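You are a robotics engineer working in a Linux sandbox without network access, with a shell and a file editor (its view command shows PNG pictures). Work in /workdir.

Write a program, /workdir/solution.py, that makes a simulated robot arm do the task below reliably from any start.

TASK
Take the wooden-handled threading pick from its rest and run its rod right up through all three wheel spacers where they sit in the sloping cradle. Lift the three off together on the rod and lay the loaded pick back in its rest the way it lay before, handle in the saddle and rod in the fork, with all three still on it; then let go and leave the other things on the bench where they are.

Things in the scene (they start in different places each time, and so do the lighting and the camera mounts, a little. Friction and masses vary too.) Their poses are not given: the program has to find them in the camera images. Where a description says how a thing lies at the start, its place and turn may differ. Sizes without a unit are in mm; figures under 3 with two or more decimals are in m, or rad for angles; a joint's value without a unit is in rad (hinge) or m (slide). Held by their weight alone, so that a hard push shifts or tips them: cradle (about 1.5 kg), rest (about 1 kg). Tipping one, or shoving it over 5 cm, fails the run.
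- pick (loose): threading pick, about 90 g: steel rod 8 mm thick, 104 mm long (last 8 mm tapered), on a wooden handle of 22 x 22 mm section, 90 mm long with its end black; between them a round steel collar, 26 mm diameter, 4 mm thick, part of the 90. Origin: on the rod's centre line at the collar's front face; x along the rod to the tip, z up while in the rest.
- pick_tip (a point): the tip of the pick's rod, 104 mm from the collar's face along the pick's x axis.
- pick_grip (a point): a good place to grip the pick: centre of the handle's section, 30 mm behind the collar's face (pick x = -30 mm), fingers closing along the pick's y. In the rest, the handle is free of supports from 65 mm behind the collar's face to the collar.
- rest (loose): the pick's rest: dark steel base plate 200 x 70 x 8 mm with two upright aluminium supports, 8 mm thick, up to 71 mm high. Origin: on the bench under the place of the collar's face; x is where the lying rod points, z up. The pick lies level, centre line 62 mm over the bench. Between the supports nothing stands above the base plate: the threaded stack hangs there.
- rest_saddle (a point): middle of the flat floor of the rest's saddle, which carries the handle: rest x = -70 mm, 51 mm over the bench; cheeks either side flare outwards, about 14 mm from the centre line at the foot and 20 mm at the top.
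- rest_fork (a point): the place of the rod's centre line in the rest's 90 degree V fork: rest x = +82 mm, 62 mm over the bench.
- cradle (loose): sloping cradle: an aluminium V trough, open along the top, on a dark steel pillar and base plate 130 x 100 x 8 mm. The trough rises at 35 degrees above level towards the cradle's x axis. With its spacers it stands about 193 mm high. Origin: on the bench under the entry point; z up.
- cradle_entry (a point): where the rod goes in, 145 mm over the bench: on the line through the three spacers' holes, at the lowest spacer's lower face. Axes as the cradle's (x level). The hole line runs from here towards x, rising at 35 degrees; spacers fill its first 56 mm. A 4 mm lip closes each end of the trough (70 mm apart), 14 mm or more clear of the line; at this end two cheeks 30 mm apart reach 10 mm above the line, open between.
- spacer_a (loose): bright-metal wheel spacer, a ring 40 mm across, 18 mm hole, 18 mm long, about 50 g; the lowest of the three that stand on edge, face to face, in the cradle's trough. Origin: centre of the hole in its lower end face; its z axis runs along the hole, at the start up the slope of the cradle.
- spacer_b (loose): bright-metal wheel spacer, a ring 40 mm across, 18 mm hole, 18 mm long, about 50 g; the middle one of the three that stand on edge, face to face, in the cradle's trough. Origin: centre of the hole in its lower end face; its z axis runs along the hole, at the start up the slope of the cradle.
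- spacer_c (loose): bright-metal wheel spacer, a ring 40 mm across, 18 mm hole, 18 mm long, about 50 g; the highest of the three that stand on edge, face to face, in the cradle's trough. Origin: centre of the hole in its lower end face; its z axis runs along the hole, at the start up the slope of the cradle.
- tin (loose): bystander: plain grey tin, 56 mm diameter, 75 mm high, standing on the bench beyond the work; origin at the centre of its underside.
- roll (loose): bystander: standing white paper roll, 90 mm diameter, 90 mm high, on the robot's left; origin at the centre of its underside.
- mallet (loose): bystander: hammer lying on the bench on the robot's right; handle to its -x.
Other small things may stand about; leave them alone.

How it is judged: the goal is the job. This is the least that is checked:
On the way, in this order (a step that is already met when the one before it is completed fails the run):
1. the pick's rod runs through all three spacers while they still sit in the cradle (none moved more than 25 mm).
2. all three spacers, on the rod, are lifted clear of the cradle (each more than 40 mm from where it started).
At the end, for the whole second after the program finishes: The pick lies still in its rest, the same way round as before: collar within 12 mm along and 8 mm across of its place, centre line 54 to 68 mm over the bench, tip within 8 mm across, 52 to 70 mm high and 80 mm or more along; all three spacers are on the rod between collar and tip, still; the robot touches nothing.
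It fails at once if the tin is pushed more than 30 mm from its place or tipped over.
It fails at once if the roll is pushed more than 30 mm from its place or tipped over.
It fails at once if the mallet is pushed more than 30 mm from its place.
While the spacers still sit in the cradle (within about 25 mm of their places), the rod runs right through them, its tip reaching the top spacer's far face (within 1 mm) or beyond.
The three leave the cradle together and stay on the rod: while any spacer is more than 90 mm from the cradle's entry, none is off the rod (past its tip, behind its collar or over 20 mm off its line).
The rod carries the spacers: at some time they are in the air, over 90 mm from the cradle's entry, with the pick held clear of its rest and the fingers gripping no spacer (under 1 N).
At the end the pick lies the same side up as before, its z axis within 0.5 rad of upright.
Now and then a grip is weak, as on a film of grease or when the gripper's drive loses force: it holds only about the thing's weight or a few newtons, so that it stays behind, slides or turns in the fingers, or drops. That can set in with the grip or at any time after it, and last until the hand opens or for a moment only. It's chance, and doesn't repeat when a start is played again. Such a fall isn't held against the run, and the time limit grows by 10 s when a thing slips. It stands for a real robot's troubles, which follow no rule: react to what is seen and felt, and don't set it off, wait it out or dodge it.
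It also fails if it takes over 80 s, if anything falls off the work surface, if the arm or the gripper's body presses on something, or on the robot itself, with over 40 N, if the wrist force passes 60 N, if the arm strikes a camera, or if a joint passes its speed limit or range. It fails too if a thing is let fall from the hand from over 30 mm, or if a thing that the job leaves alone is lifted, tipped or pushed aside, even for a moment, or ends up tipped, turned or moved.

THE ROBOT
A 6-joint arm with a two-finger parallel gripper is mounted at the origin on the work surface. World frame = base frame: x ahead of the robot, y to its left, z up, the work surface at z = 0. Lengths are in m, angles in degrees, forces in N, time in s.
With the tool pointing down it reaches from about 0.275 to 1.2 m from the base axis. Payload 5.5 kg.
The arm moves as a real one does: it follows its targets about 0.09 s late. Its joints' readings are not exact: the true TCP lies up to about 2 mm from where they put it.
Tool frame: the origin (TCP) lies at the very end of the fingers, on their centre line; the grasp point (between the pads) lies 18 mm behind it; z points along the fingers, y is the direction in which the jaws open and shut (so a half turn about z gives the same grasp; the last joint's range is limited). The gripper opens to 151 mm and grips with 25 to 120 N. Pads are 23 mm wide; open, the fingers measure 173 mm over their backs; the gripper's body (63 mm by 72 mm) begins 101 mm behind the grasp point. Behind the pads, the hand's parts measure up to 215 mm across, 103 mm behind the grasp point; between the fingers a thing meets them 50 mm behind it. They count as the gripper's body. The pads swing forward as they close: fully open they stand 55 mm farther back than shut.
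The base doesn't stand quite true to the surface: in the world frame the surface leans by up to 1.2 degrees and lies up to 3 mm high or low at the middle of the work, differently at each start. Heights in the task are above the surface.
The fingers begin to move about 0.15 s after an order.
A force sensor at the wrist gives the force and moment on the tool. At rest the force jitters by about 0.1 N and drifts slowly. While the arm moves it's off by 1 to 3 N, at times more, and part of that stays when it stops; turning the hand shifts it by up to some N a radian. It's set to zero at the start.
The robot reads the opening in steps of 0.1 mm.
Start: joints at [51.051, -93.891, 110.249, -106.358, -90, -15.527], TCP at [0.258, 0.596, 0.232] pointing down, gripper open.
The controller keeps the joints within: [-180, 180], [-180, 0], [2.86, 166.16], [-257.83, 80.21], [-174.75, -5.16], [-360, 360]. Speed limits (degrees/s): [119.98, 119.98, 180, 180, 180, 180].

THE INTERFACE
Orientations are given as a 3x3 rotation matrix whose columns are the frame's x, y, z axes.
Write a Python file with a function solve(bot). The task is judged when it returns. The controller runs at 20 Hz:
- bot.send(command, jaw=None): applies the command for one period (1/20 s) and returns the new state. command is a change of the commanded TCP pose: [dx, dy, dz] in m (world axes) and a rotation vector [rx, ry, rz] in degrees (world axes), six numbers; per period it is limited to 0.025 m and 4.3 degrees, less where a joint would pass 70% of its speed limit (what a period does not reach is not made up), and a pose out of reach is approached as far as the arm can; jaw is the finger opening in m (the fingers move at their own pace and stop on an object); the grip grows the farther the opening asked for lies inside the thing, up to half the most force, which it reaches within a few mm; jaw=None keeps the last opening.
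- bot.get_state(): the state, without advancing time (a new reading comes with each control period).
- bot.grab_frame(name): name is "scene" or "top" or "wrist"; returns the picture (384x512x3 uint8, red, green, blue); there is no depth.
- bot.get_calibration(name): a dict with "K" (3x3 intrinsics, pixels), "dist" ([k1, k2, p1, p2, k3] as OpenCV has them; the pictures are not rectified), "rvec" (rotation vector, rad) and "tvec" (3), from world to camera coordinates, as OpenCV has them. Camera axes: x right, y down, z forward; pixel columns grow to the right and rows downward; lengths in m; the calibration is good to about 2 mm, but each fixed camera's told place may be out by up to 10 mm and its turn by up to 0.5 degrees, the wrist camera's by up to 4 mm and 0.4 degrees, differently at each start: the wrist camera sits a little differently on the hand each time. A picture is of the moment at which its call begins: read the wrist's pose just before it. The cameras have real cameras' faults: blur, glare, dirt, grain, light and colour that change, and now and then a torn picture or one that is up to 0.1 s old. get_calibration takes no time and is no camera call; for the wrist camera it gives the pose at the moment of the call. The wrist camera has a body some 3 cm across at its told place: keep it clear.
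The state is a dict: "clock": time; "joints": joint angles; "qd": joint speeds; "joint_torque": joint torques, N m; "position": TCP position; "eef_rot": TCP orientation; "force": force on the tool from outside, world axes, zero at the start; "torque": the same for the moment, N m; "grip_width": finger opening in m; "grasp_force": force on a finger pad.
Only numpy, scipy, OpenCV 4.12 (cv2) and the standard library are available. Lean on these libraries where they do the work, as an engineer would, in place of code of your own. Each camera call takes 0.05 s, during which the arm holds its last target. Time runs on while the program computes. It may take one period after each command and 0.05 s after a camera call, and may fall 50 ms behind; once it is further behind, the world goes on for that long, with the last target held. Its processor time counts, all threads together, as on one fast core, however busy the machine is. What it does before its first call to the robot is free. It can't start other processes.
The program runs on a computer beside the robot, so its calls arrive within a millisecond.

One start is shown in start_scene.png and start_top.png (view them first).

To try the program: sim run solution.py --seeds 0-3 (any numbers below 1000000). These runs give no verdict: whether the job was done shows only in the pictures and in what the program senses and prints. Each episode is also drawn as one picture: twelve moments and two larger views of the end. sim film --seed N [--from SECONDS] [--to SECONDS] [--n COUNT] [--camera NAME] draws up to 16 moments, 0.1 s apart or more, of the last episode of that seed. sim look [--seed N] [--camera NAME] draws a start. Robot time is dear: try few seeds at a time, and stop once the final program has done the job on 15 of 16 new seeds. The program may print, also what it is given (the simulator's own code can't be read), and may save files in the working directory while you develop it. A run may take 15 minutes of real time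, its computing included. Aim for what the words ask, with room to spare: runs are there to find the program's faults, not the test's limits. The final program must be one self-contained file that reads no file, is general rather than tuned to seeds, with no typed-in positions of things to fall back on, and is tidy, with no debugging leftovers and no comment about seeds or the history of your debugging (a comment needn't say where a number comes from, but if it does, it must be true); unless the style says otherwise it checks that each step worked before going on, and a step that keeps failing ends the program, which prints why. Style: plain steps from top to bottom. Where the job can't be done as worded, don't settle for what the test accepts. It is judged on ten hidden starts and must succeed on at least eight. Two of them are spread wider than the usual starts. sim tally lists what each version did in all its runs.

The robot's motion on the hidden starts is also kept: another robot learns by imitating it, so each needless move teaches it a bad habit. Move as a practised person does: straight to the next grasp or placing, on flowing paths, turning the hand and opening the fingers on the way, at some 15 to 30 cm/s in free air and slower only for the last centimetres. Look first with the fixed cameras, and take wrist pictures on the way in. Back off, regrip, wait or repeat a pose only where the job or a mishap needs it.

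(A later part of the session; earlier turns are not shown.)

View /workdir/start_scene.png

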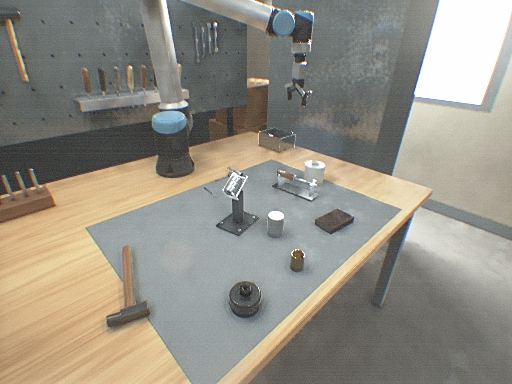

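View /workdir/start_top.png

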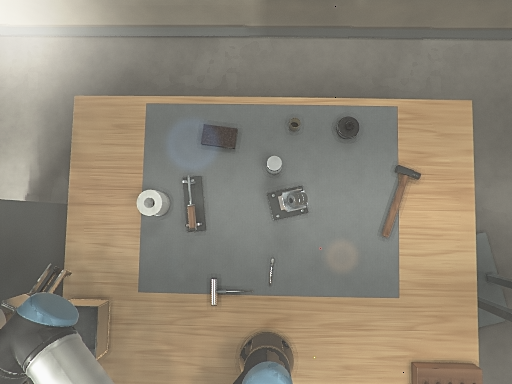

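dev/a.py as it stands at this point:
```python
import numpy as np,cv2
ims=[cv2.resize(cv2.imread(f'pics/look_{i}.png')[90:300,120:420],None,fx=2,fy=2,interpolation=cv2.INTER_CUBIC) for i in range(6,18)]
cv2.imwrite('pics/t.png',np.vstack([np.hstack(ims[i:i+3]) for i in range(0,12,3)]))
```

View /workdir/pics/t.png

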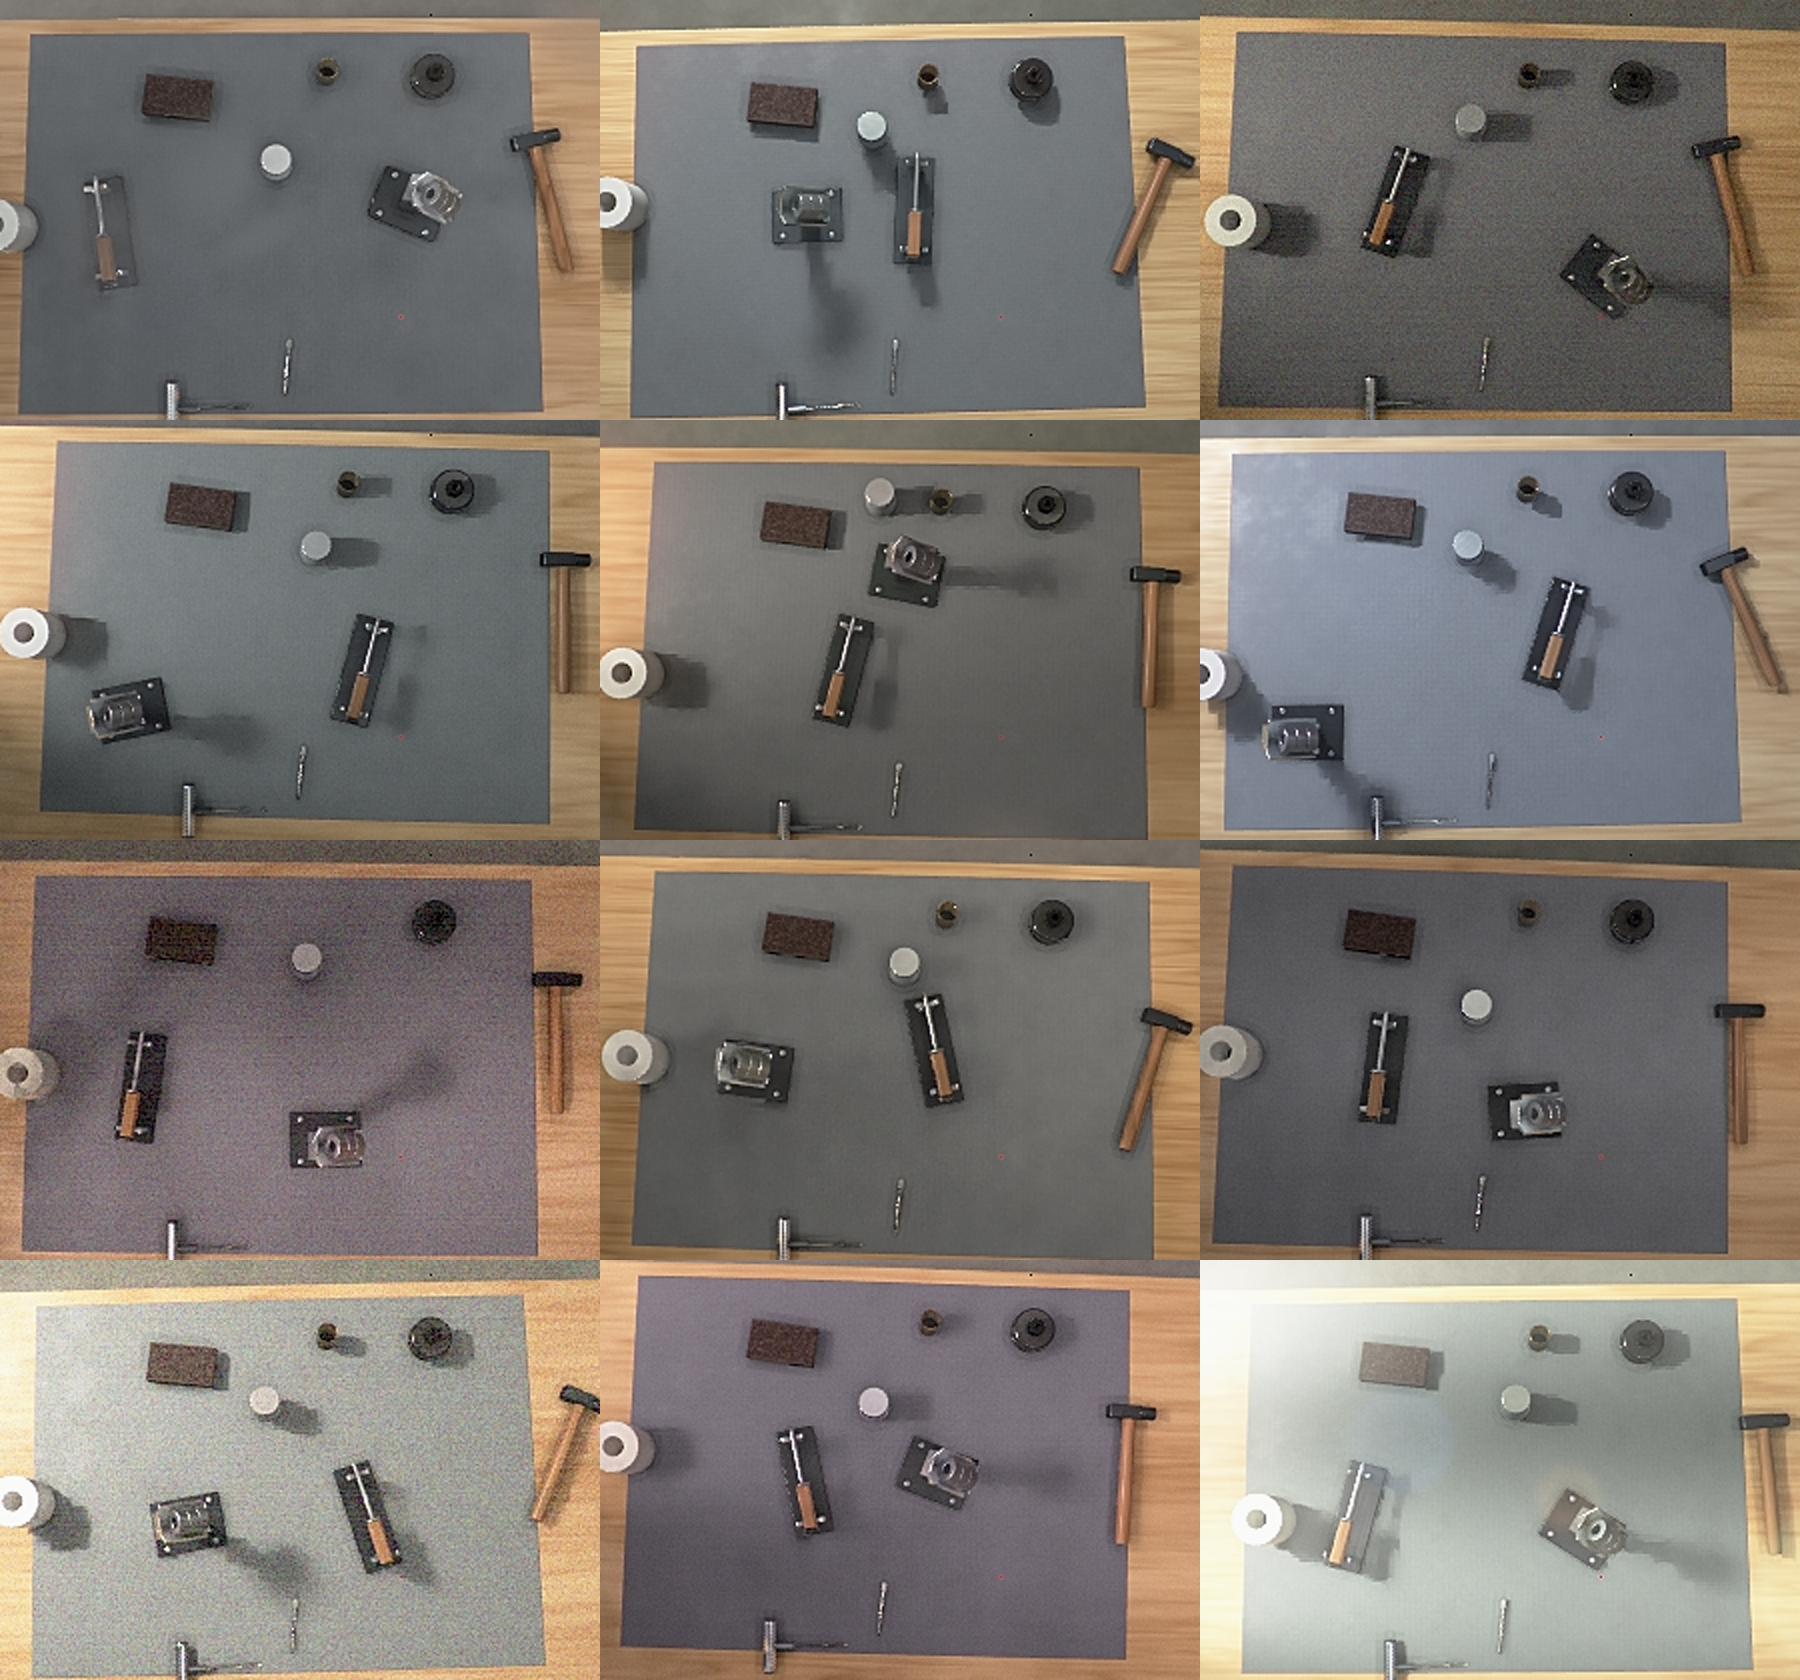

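```bash
cd /workdir; cat > dev/probe1.py <<'E'
import numpy as np, pickle, time, cv2
from scipy.spatial.transform import Rotation as Rot
def back(c,px,z):
    R=cv2.Rodrigues(c['rvec'])[0];p=-R.T@c['tvec']
    u=cv2.undistortPoints(np.array([[px]],float),c['K'],c['dist'])[0,0]
    d=R.T@np.r_[u,1];return p+d*(z-p[2])/d[2]
def tool(yaw,pitch):
    return Rot.from_euler('ZY',[yaw,-pitch],degrees=True).as_matrix()@np.diag([1,-1,-1.])
def solve(bot):
    s=bot.get_state();cur=[s['position'].copy(),s['eef_rot'].copy()]
    out=[]
    def go(p,R,jaw=None):
        p0,R0=cur;rv=Rot.from_matrix(R@R0.T).as_rotvec(degrees=True)
        n=int(max(np.linalg.norm(p-p0)/0.012,np.linalg.norm(rv)/2.5,6))
        u=np.linspace(0,1,n+1);u=u*u*(3-2*u)
        for d in np.diff(u): bot.send(np.r_[(p-p0)*d,rv*d],jaw)
        for _ in range(5): s=bot.send(np.zeros(6),jaw)
        cur[:]=[p,R]
        print(np.round(s['position']-p,4),np.round(s['joints']),s['grip_width'],np.round(s['force'],2))
    def snap(n='wrist'):
        s=bot.get_state();c=bot.get_calibration(n);out.append(dict(n=n,s=s,c=c,im=bot.grab_frame(n)))
    snap('top');snap('scene')
    c=bot.get_calibration('top')
    rest=back(c,(277.5,193.5),0.07);cr=back(c,(224,196.5),0.008);print(rest,cr)
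    def cam(target,yaw,pitch,dist,jaw=None):
        R=tool(yaw,pitch);ax=R@np.array([-0.3624,0,0.932])
        p=target-ax*dist-R@np.array([0.0984,-0.0088,-0.2238])
        go(p,R,jaw);snap()
    t=cr+[0,0,0.15]
    cam(t+[0,0,0.03],90,0,0.33,0.15)
    cam(t,90,21,0.3)
    cam(t,90,55,0.27)
    cam(t,90,70,0.27)
    cam(t,45,60,0.27)
    cam(t,0,60,0.27)
    cam(rest+[0,0,0.05],0,21,0.35)
    cam(rest,0,21,0.27)
    cam(rest,-60,55,0.28)
    cam(rest,0,55,0.28)
    cam(rest+[0,0,0.05],0,20,0.3,0.05)
    pickle.dump(out,open('/workdir/data/p1.pkl','wb'))
E
sim run dev/probe1.py --seeds 1; cat > dev/a.py <<'E'
import numpy as np,cv2,pickle
o=pickle.load(open('data/p1.pkl','rb'))[1:]
ims=[f['im'] for f in o]
cv2.imwrite('pics/t.png',np.vstack([np.hstack(ims[i:i+3]) for i in range(0,12,3)])[...,::-1])
E
python3 dev/a.py
```

View /workdir/pics/t.png

```text
seed 1: stopped at 11.85 s: the arm or the gripper's body pressed on something with over 40 N (11.85 s)
  peaks (forces smoothed over 0.04 s; joint_speed as a share of its limit): {'wrist_N': 55.67, 'joint_speed': 0.7}
  printed:
    [ 0.58168729 -0.04160286  0.07      ] [0.57949813 0.15341395 0.008     ]
    [ 0. -0. -0.] [   0.  -99.  110. -102.  -90.  -90.] 0.150015 [ 0.11  0.8  -0.21]
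    [-0.     -0.0003 -0.0002] [ -17.  -99.  118. -102.  -70. -108.] 0.150015 [ 0.55  0.59 -0.4 ]
    [ 0.     -0.0001 -0.0002] [ -35.  -88.  121.  -84.  -48. -140.] 0.150015 [ 0.13  0.23 -0.62]
    [ 0.     -0.0001 -0.0002] [ -39.  -78.  119.  -71.  -43. -157.] 0.150015 [ 0.25  0.37 -0.23]
    [-0.0001  0.0001 -0.    ] [ -50. -118.  154. -117.  -30. -100.] 0.150015 [-0.77 -0.31 -0.29]
    [ 0.0109 -0.0029  0.0071] [ -23. -113.  166. -197.  -64.  -17.] 0.150015 [-0.76 -0.17 -0.56]
    [0.0111 0.0169 0.    ] [ -35. -115.  133. -124.  -71.  -38.] 0.150015 [-0.74  0.44  0.17]
    [ 0.0108  0.017  -0.0002] [ -35. -107.  143. -142.  -71.  -38.] 0.150015 [-0.54 -0.07 -0.42]
    [0.0135 0.0166 0.0049] [  13.  -78.  149. -195. -140.   49.] 0.150015 [-13.83  -3.92  52.74]
seed 1 drawn, picture: /workdir/pics/film_3_1.png
1 run
Traceback (most recent call last):
  File "/workdir/dev/a.py", line 2, in <module>
    o=pickle.load(open('data/p1.pkl','rb'))[1:]
                  ~~~~^^^^^^^^^^^^^^^^^^^^
FileNotFoundError: [Errno 2] No such file or directory: 'data/p1.pkl'
```

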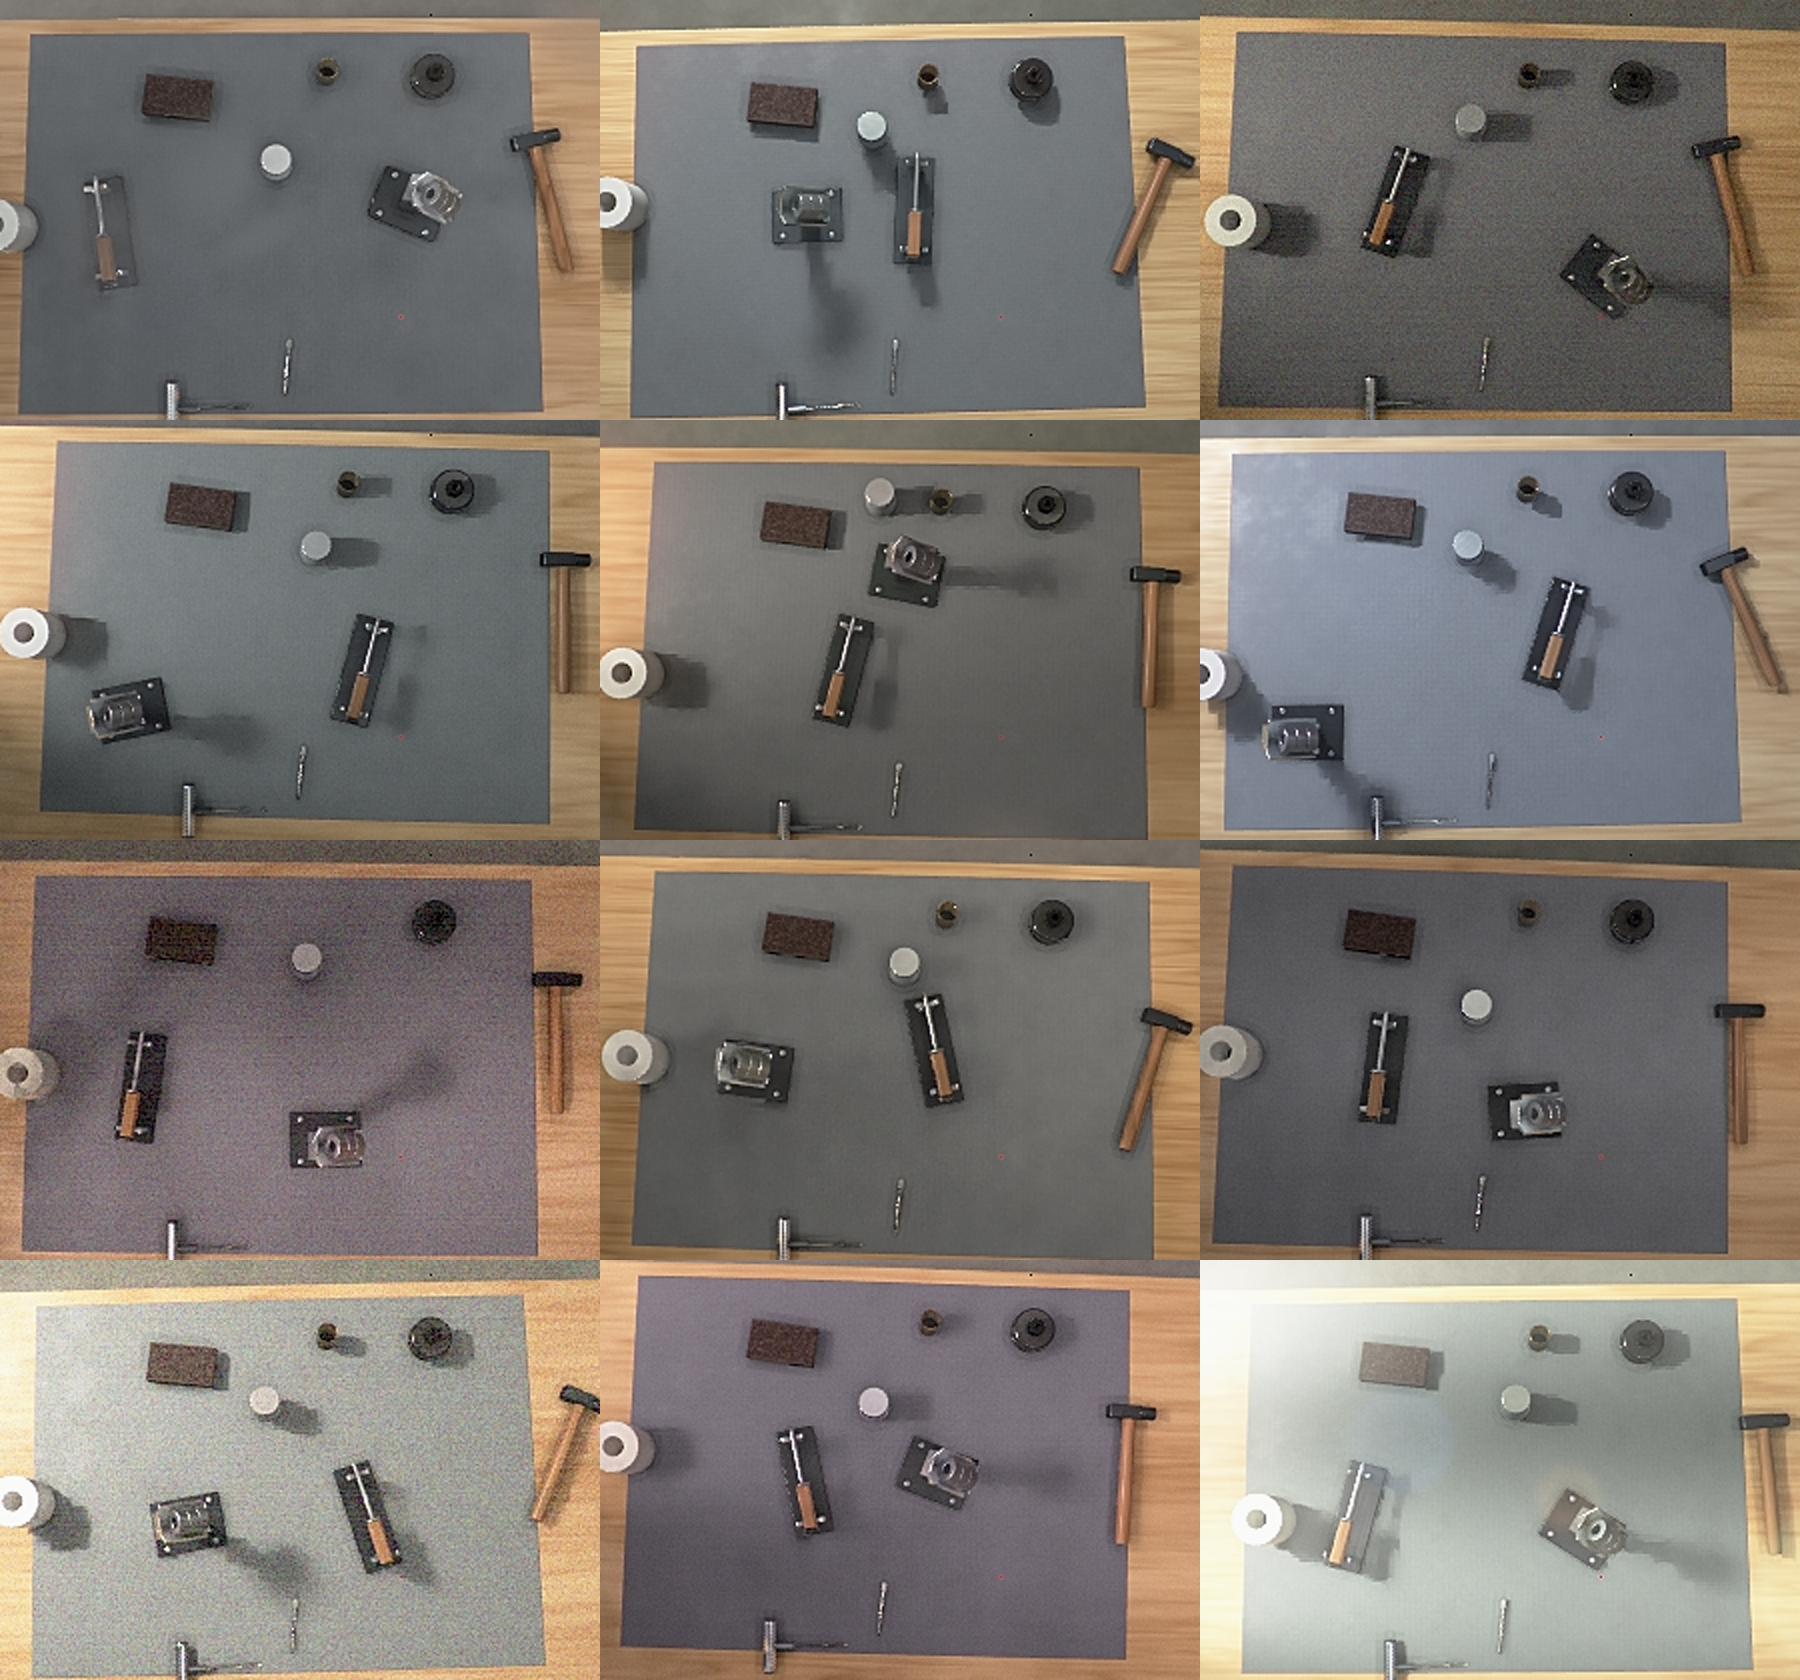

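View /workdir/pics/film_3_1.png

```bash
cd /workdir; cat > dev/kin.py <<'E'
import numpy as np
from scipy.spatial.transform import Rotation as Rot
D=[0.1807,0,0,0.17415,0.11985,0.11655];A=[0,-0.6127,-0.57155,0,0,0];AL=np.radians([90,0,0,90,-90,0])
def chain(q):
    T=np.diag([-1,-1,1,1.]);o=[]
    for t,d,a,al in zip(np.radians(q),D,A,AL):
        c,s,ca,sa=np.cos(t),np.sin(t),np.cos(al),np.sin(al)
        T=T@np.array([[c,-s*ca,s*sa,a*c],[s,c*ca,-c*sa,a*s],[0,sa,ca,d],[0,0,0,1]]);o.append(T)
    return o
if __name__=='__main__':
    print(chain([51.051, -93.891, 110.249, -106.358, -90, -15.527])[-1].round(4))
E
python3 dev/kin.py
```

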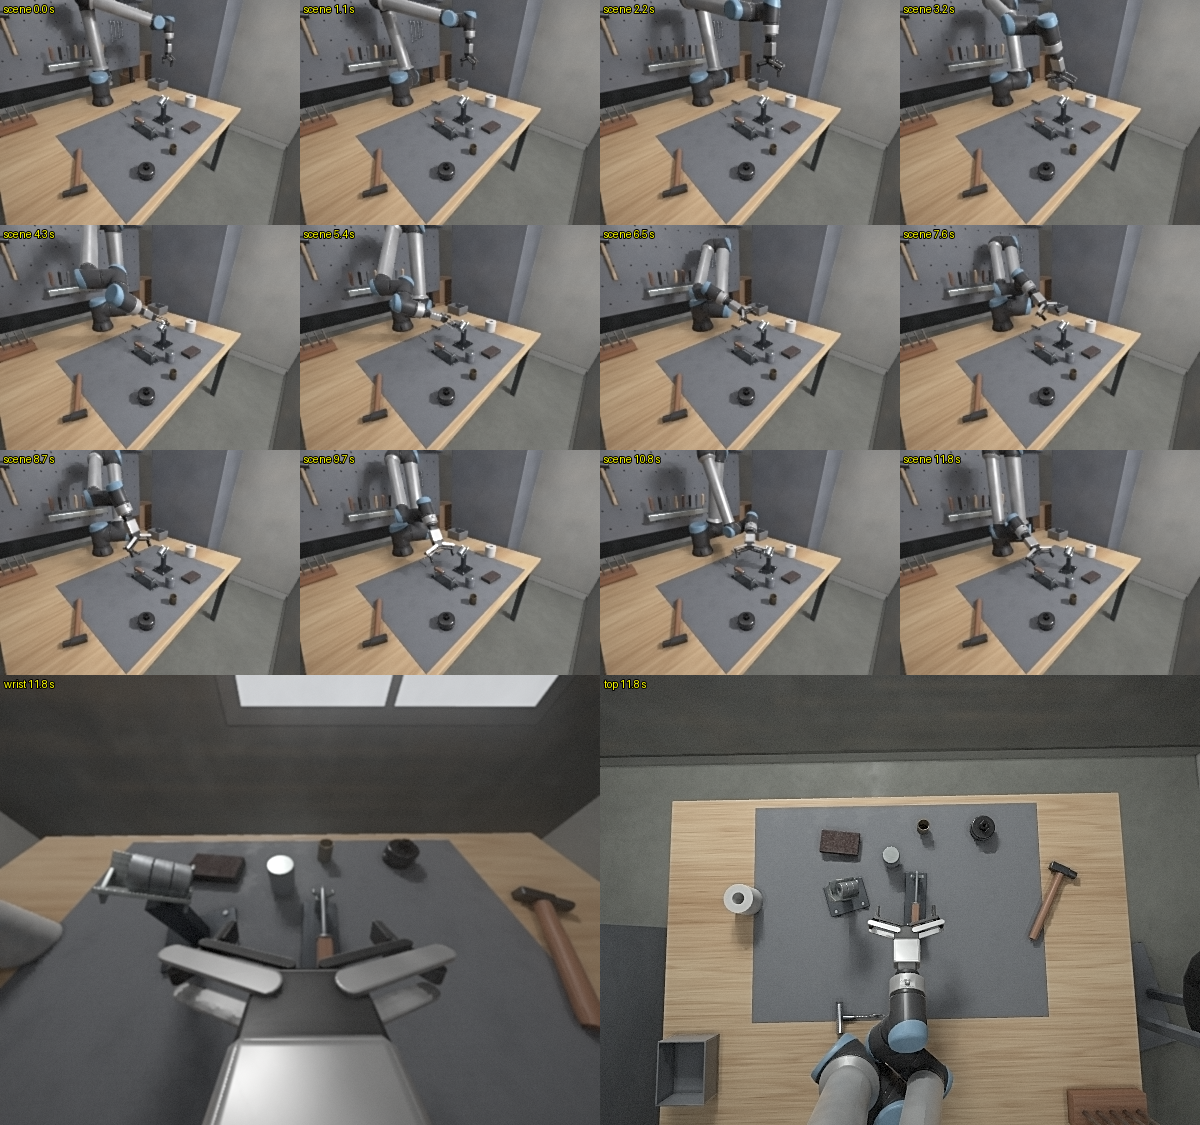

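```text
[[ 0.9176 -0.3975  0.      0.2585]
 [-0.3975 -0.9176  0.      0.5969]
 [-0.     -0.     -1.      0.5145]
 [ 0.      0.      0.      1.    ]]
```

```bash
cd /workdir; python3 - <<'E'
s=open('dev/probe1.py').read()
i=s.index("    t=cr+");
s=s[:i]+'''    t=cr+[0,0,0.15]
    cam(t+[0,0,0.05],90,0,0.33,0.06)
    cam(t+[0,0,0.02],90,21,0.3)
    cam(t+[0,0,0.0],90,55,0.3)
    cam(t+[0,0,-0.02],90,70,0.32)
    cam(t+[0,0,0.0],130,55,0.3)
    cam(t+[0,0,0.0],170,60,0.3)
    cam(rest+[0,0,0.1],130,40,0.35)
    cam(rest+[0,0,0.0],90,40,0.4)
    cam(rest+[0,0,0.05],0,15,0.35)
    R=tool(0,15);g=rest+[-0.03,0,-0.008]+0.018*R[:,2]
    go(g-0.06*R[:,2],R);snap()
    go(g,R);snap()
    pickle.dump(out,open('/workdir/data/p1.pkl','wb'))
    for i in range(15):
        s=bot.send(np.zeros(6),0.012);print(s['grip_width'],s['grasp_force'],s['force'].round(2))
    snap()
    go(g+[0,0,0.15],R);snap()
    pickle.dump(out,open('/workdir/data/p1.pkl','wb'))
'''
open('dev/probe1.py','w').write(s)
E
sim run dev/probe1.py --seeds 1; cat > dev/a.py <<'E'
import numpy as np,cv2,pickle
o=pickle.load(open('data/p1.pkl','rb'))[2:]
ims=[f['im'] for f in o]+[o[0]['im']*0]*2
cv2.imwrite('pics/t.png',np.vstack([np.hstack(ims[i:i+3]) for i in range(0,15,3)])[...,::-1])
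E
python3 dev/a.py
```

```text
seed 1: ran (16.0 s)
  peaks (forces smoothed over 0.04 s; joint_speed as a share of its limit): {'wrist_N': 8.93, 'joint_speed': 0.55}
  printed:
    [ 0.58168729 -0.04160286  0.07      ] [0.57949813 0.15341395 0.008     ]
    [ 0. -0. -0.] [   0.  -99.  108. -100.  -90.  -90.] 0.060006 [ 0.11  0.76 -0.25]
    [-0.     -0.0003 -0.0002] [ -17. -100.  117. -100.  -70. -108.] 0.060006 [ 0.54  0.6  -0.42]
    [ 0.     -0.0001 -0.0002] [ -36.  -88.  119.  -80.  -49. -142.] 0.060006 [ 0.14  0.25 -0.64]
    [ 0.     -0.0001 -0.0003] [ -41.  -78.  117.  -68.  -45. -159.] 0.060006 [ 0.28  0.41 -0.28]
    [0.     0.0001 0.    ] [ -21.  -69.   93.  -63.  -66. -162.] 0.060006 [ 0.21  0.43 -0.46]
    [-0.      0.0001 -0.0001] [  -5.  -55.   74.  -49.  -85. -177.] 0.060006 [ 0.91  1.02 -0.57]
    [-0.     -0.0001  0.0001] [ -31.  -75.   88.  -64.  -78. -165.] 0.060006 [0.45 0.88 0.02]
    [-0.0001 -0.      0.    ] [ -46.  -87.  108.  -81.  -63. -143.] 0.060006 [ 0.15  0.56 -0.37]
    [0.     0.0001 0.    ] [ -27. -110.  128. -121.  -83.  -26.] 0.060006 [-0.24 -0.05  0.05]
    [-0.0001  0.0001 -0.0001] [ -29. -109.  141. -135.  -83.  -28.] 0.060006 [-0.41  0.08  0.06]
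    [-0.0001  0.0001 -0.0002] [ -28. -102.  143. -145.  -83.  -27.] 0.060006 [-0.35  0.33  0.19]
    0.060006 0.0 [-0.53  0.13  0.02]
    0.060006 0.0 [-0.43  0.12 -0.03]
    0.060006 0.0 [-0.5   0.1  -0.04]
    0.053704 0.0 [-0.39 -0.03 -0.18]
    0.045758 0.5644561201916076 [-0.74 -1.35  0.46]
    0.037812 3.0382275476586074 [-3.09 -9.63  5.  ]
    0.029729 1.3707501656608656 [-0.88 -3.82  2.68]
    0.022468 37.546189070449145 [-3.71 -1.64 13.94]
    0.020413 56.43767055952026 [-0.21 -1.26  5.33]
    0.020413 56.42869298453178 [-0.08 -0.91  6.34]
    0.020413 56.42301387059831 [ 0.07 -0.88  6.25]
    0.020413 56.42183185520054 [ 0.02 -0.86  6.33]
    0.020413 56.42101519287621 [ 0.12 -0.86  6.27]
    0.020413 56.42171791751565 [ 0.02 -0.9   6.18]
    0.020413 56.42169246505546 [ 0.05 -0.93  6.28]
    [ 0. -0.  0.] [ -28. -112.  132. -123.  -83.  -27.] 0.020276 [-0.55  0.23 -1.05]
seed 1 drawn, picture: /workdir/pics/film_4_1.png
1 run
```

View /workdir/pics/t.png

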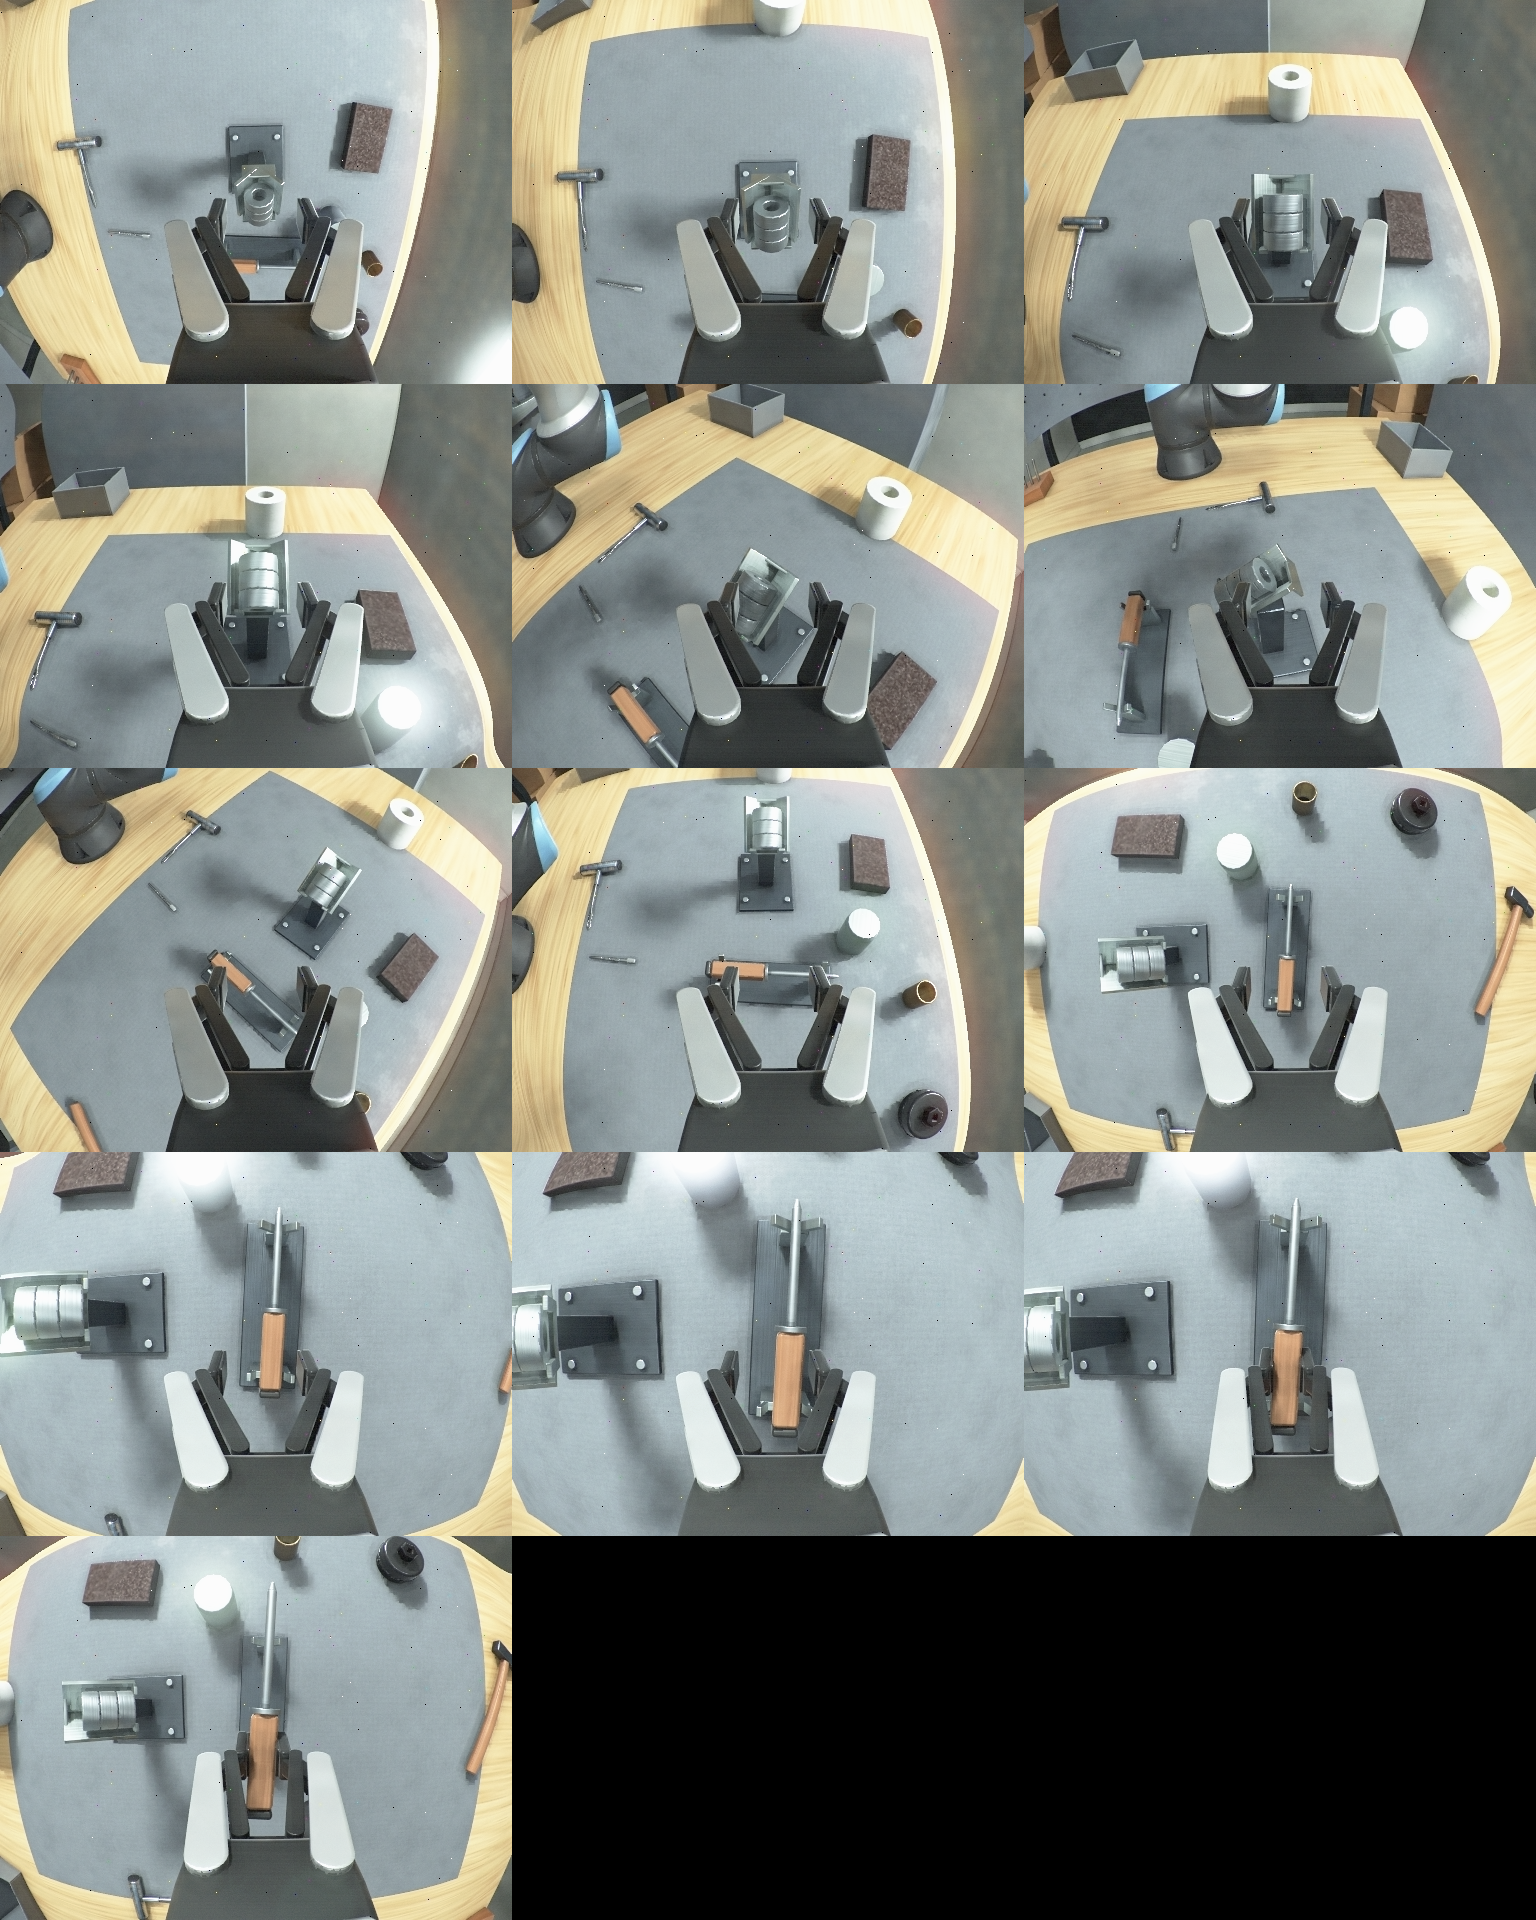

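```bash
cd /workdir; cat > dev/a.py <<'E'
import numpy as np,cv2,pickle
o=pickle.load(open('data/p1.pkl','rb'))[2:]
def cr(i,x,y,h=64,f=4):
    return cv2.resize(o[i]['im'][y-h:y+h,x-h:x+h],None,fx=f,fy=f,interpolation=cv2.INTER_CUBIC)
ims=[cr(0,258,175),cr(1,258,210),cr(2,258,230),cr(3,258,215),cr(4,258,230),cr(5,245,225),cr(6,320,135),cr(7,255,85),cr(8,130,190),cr(9,64,160),cr(10,95,175),cr(12,122,175)]
cv2.imwrite('pics/t.png',np.vstack([np.hstack(ims[i:i+3]) for i in range(0,12,3)])[...,::-1])
ims=[cr(5,115,275,80),cr(7,258,205,80),cr(8,262,185,80),cr(10,280,110,80),cr(10,280,220,80),cr(9,272,170,80)]
cv2.imwrite('pics/t2.png',np.vstack([np.hstack(ims[i:i+3]) for i in range(0,6,3)])[...,::-1])
E
python3 dev/a.py
```

View /workdir/pics/t.png

View /workdir/pics/t2.png

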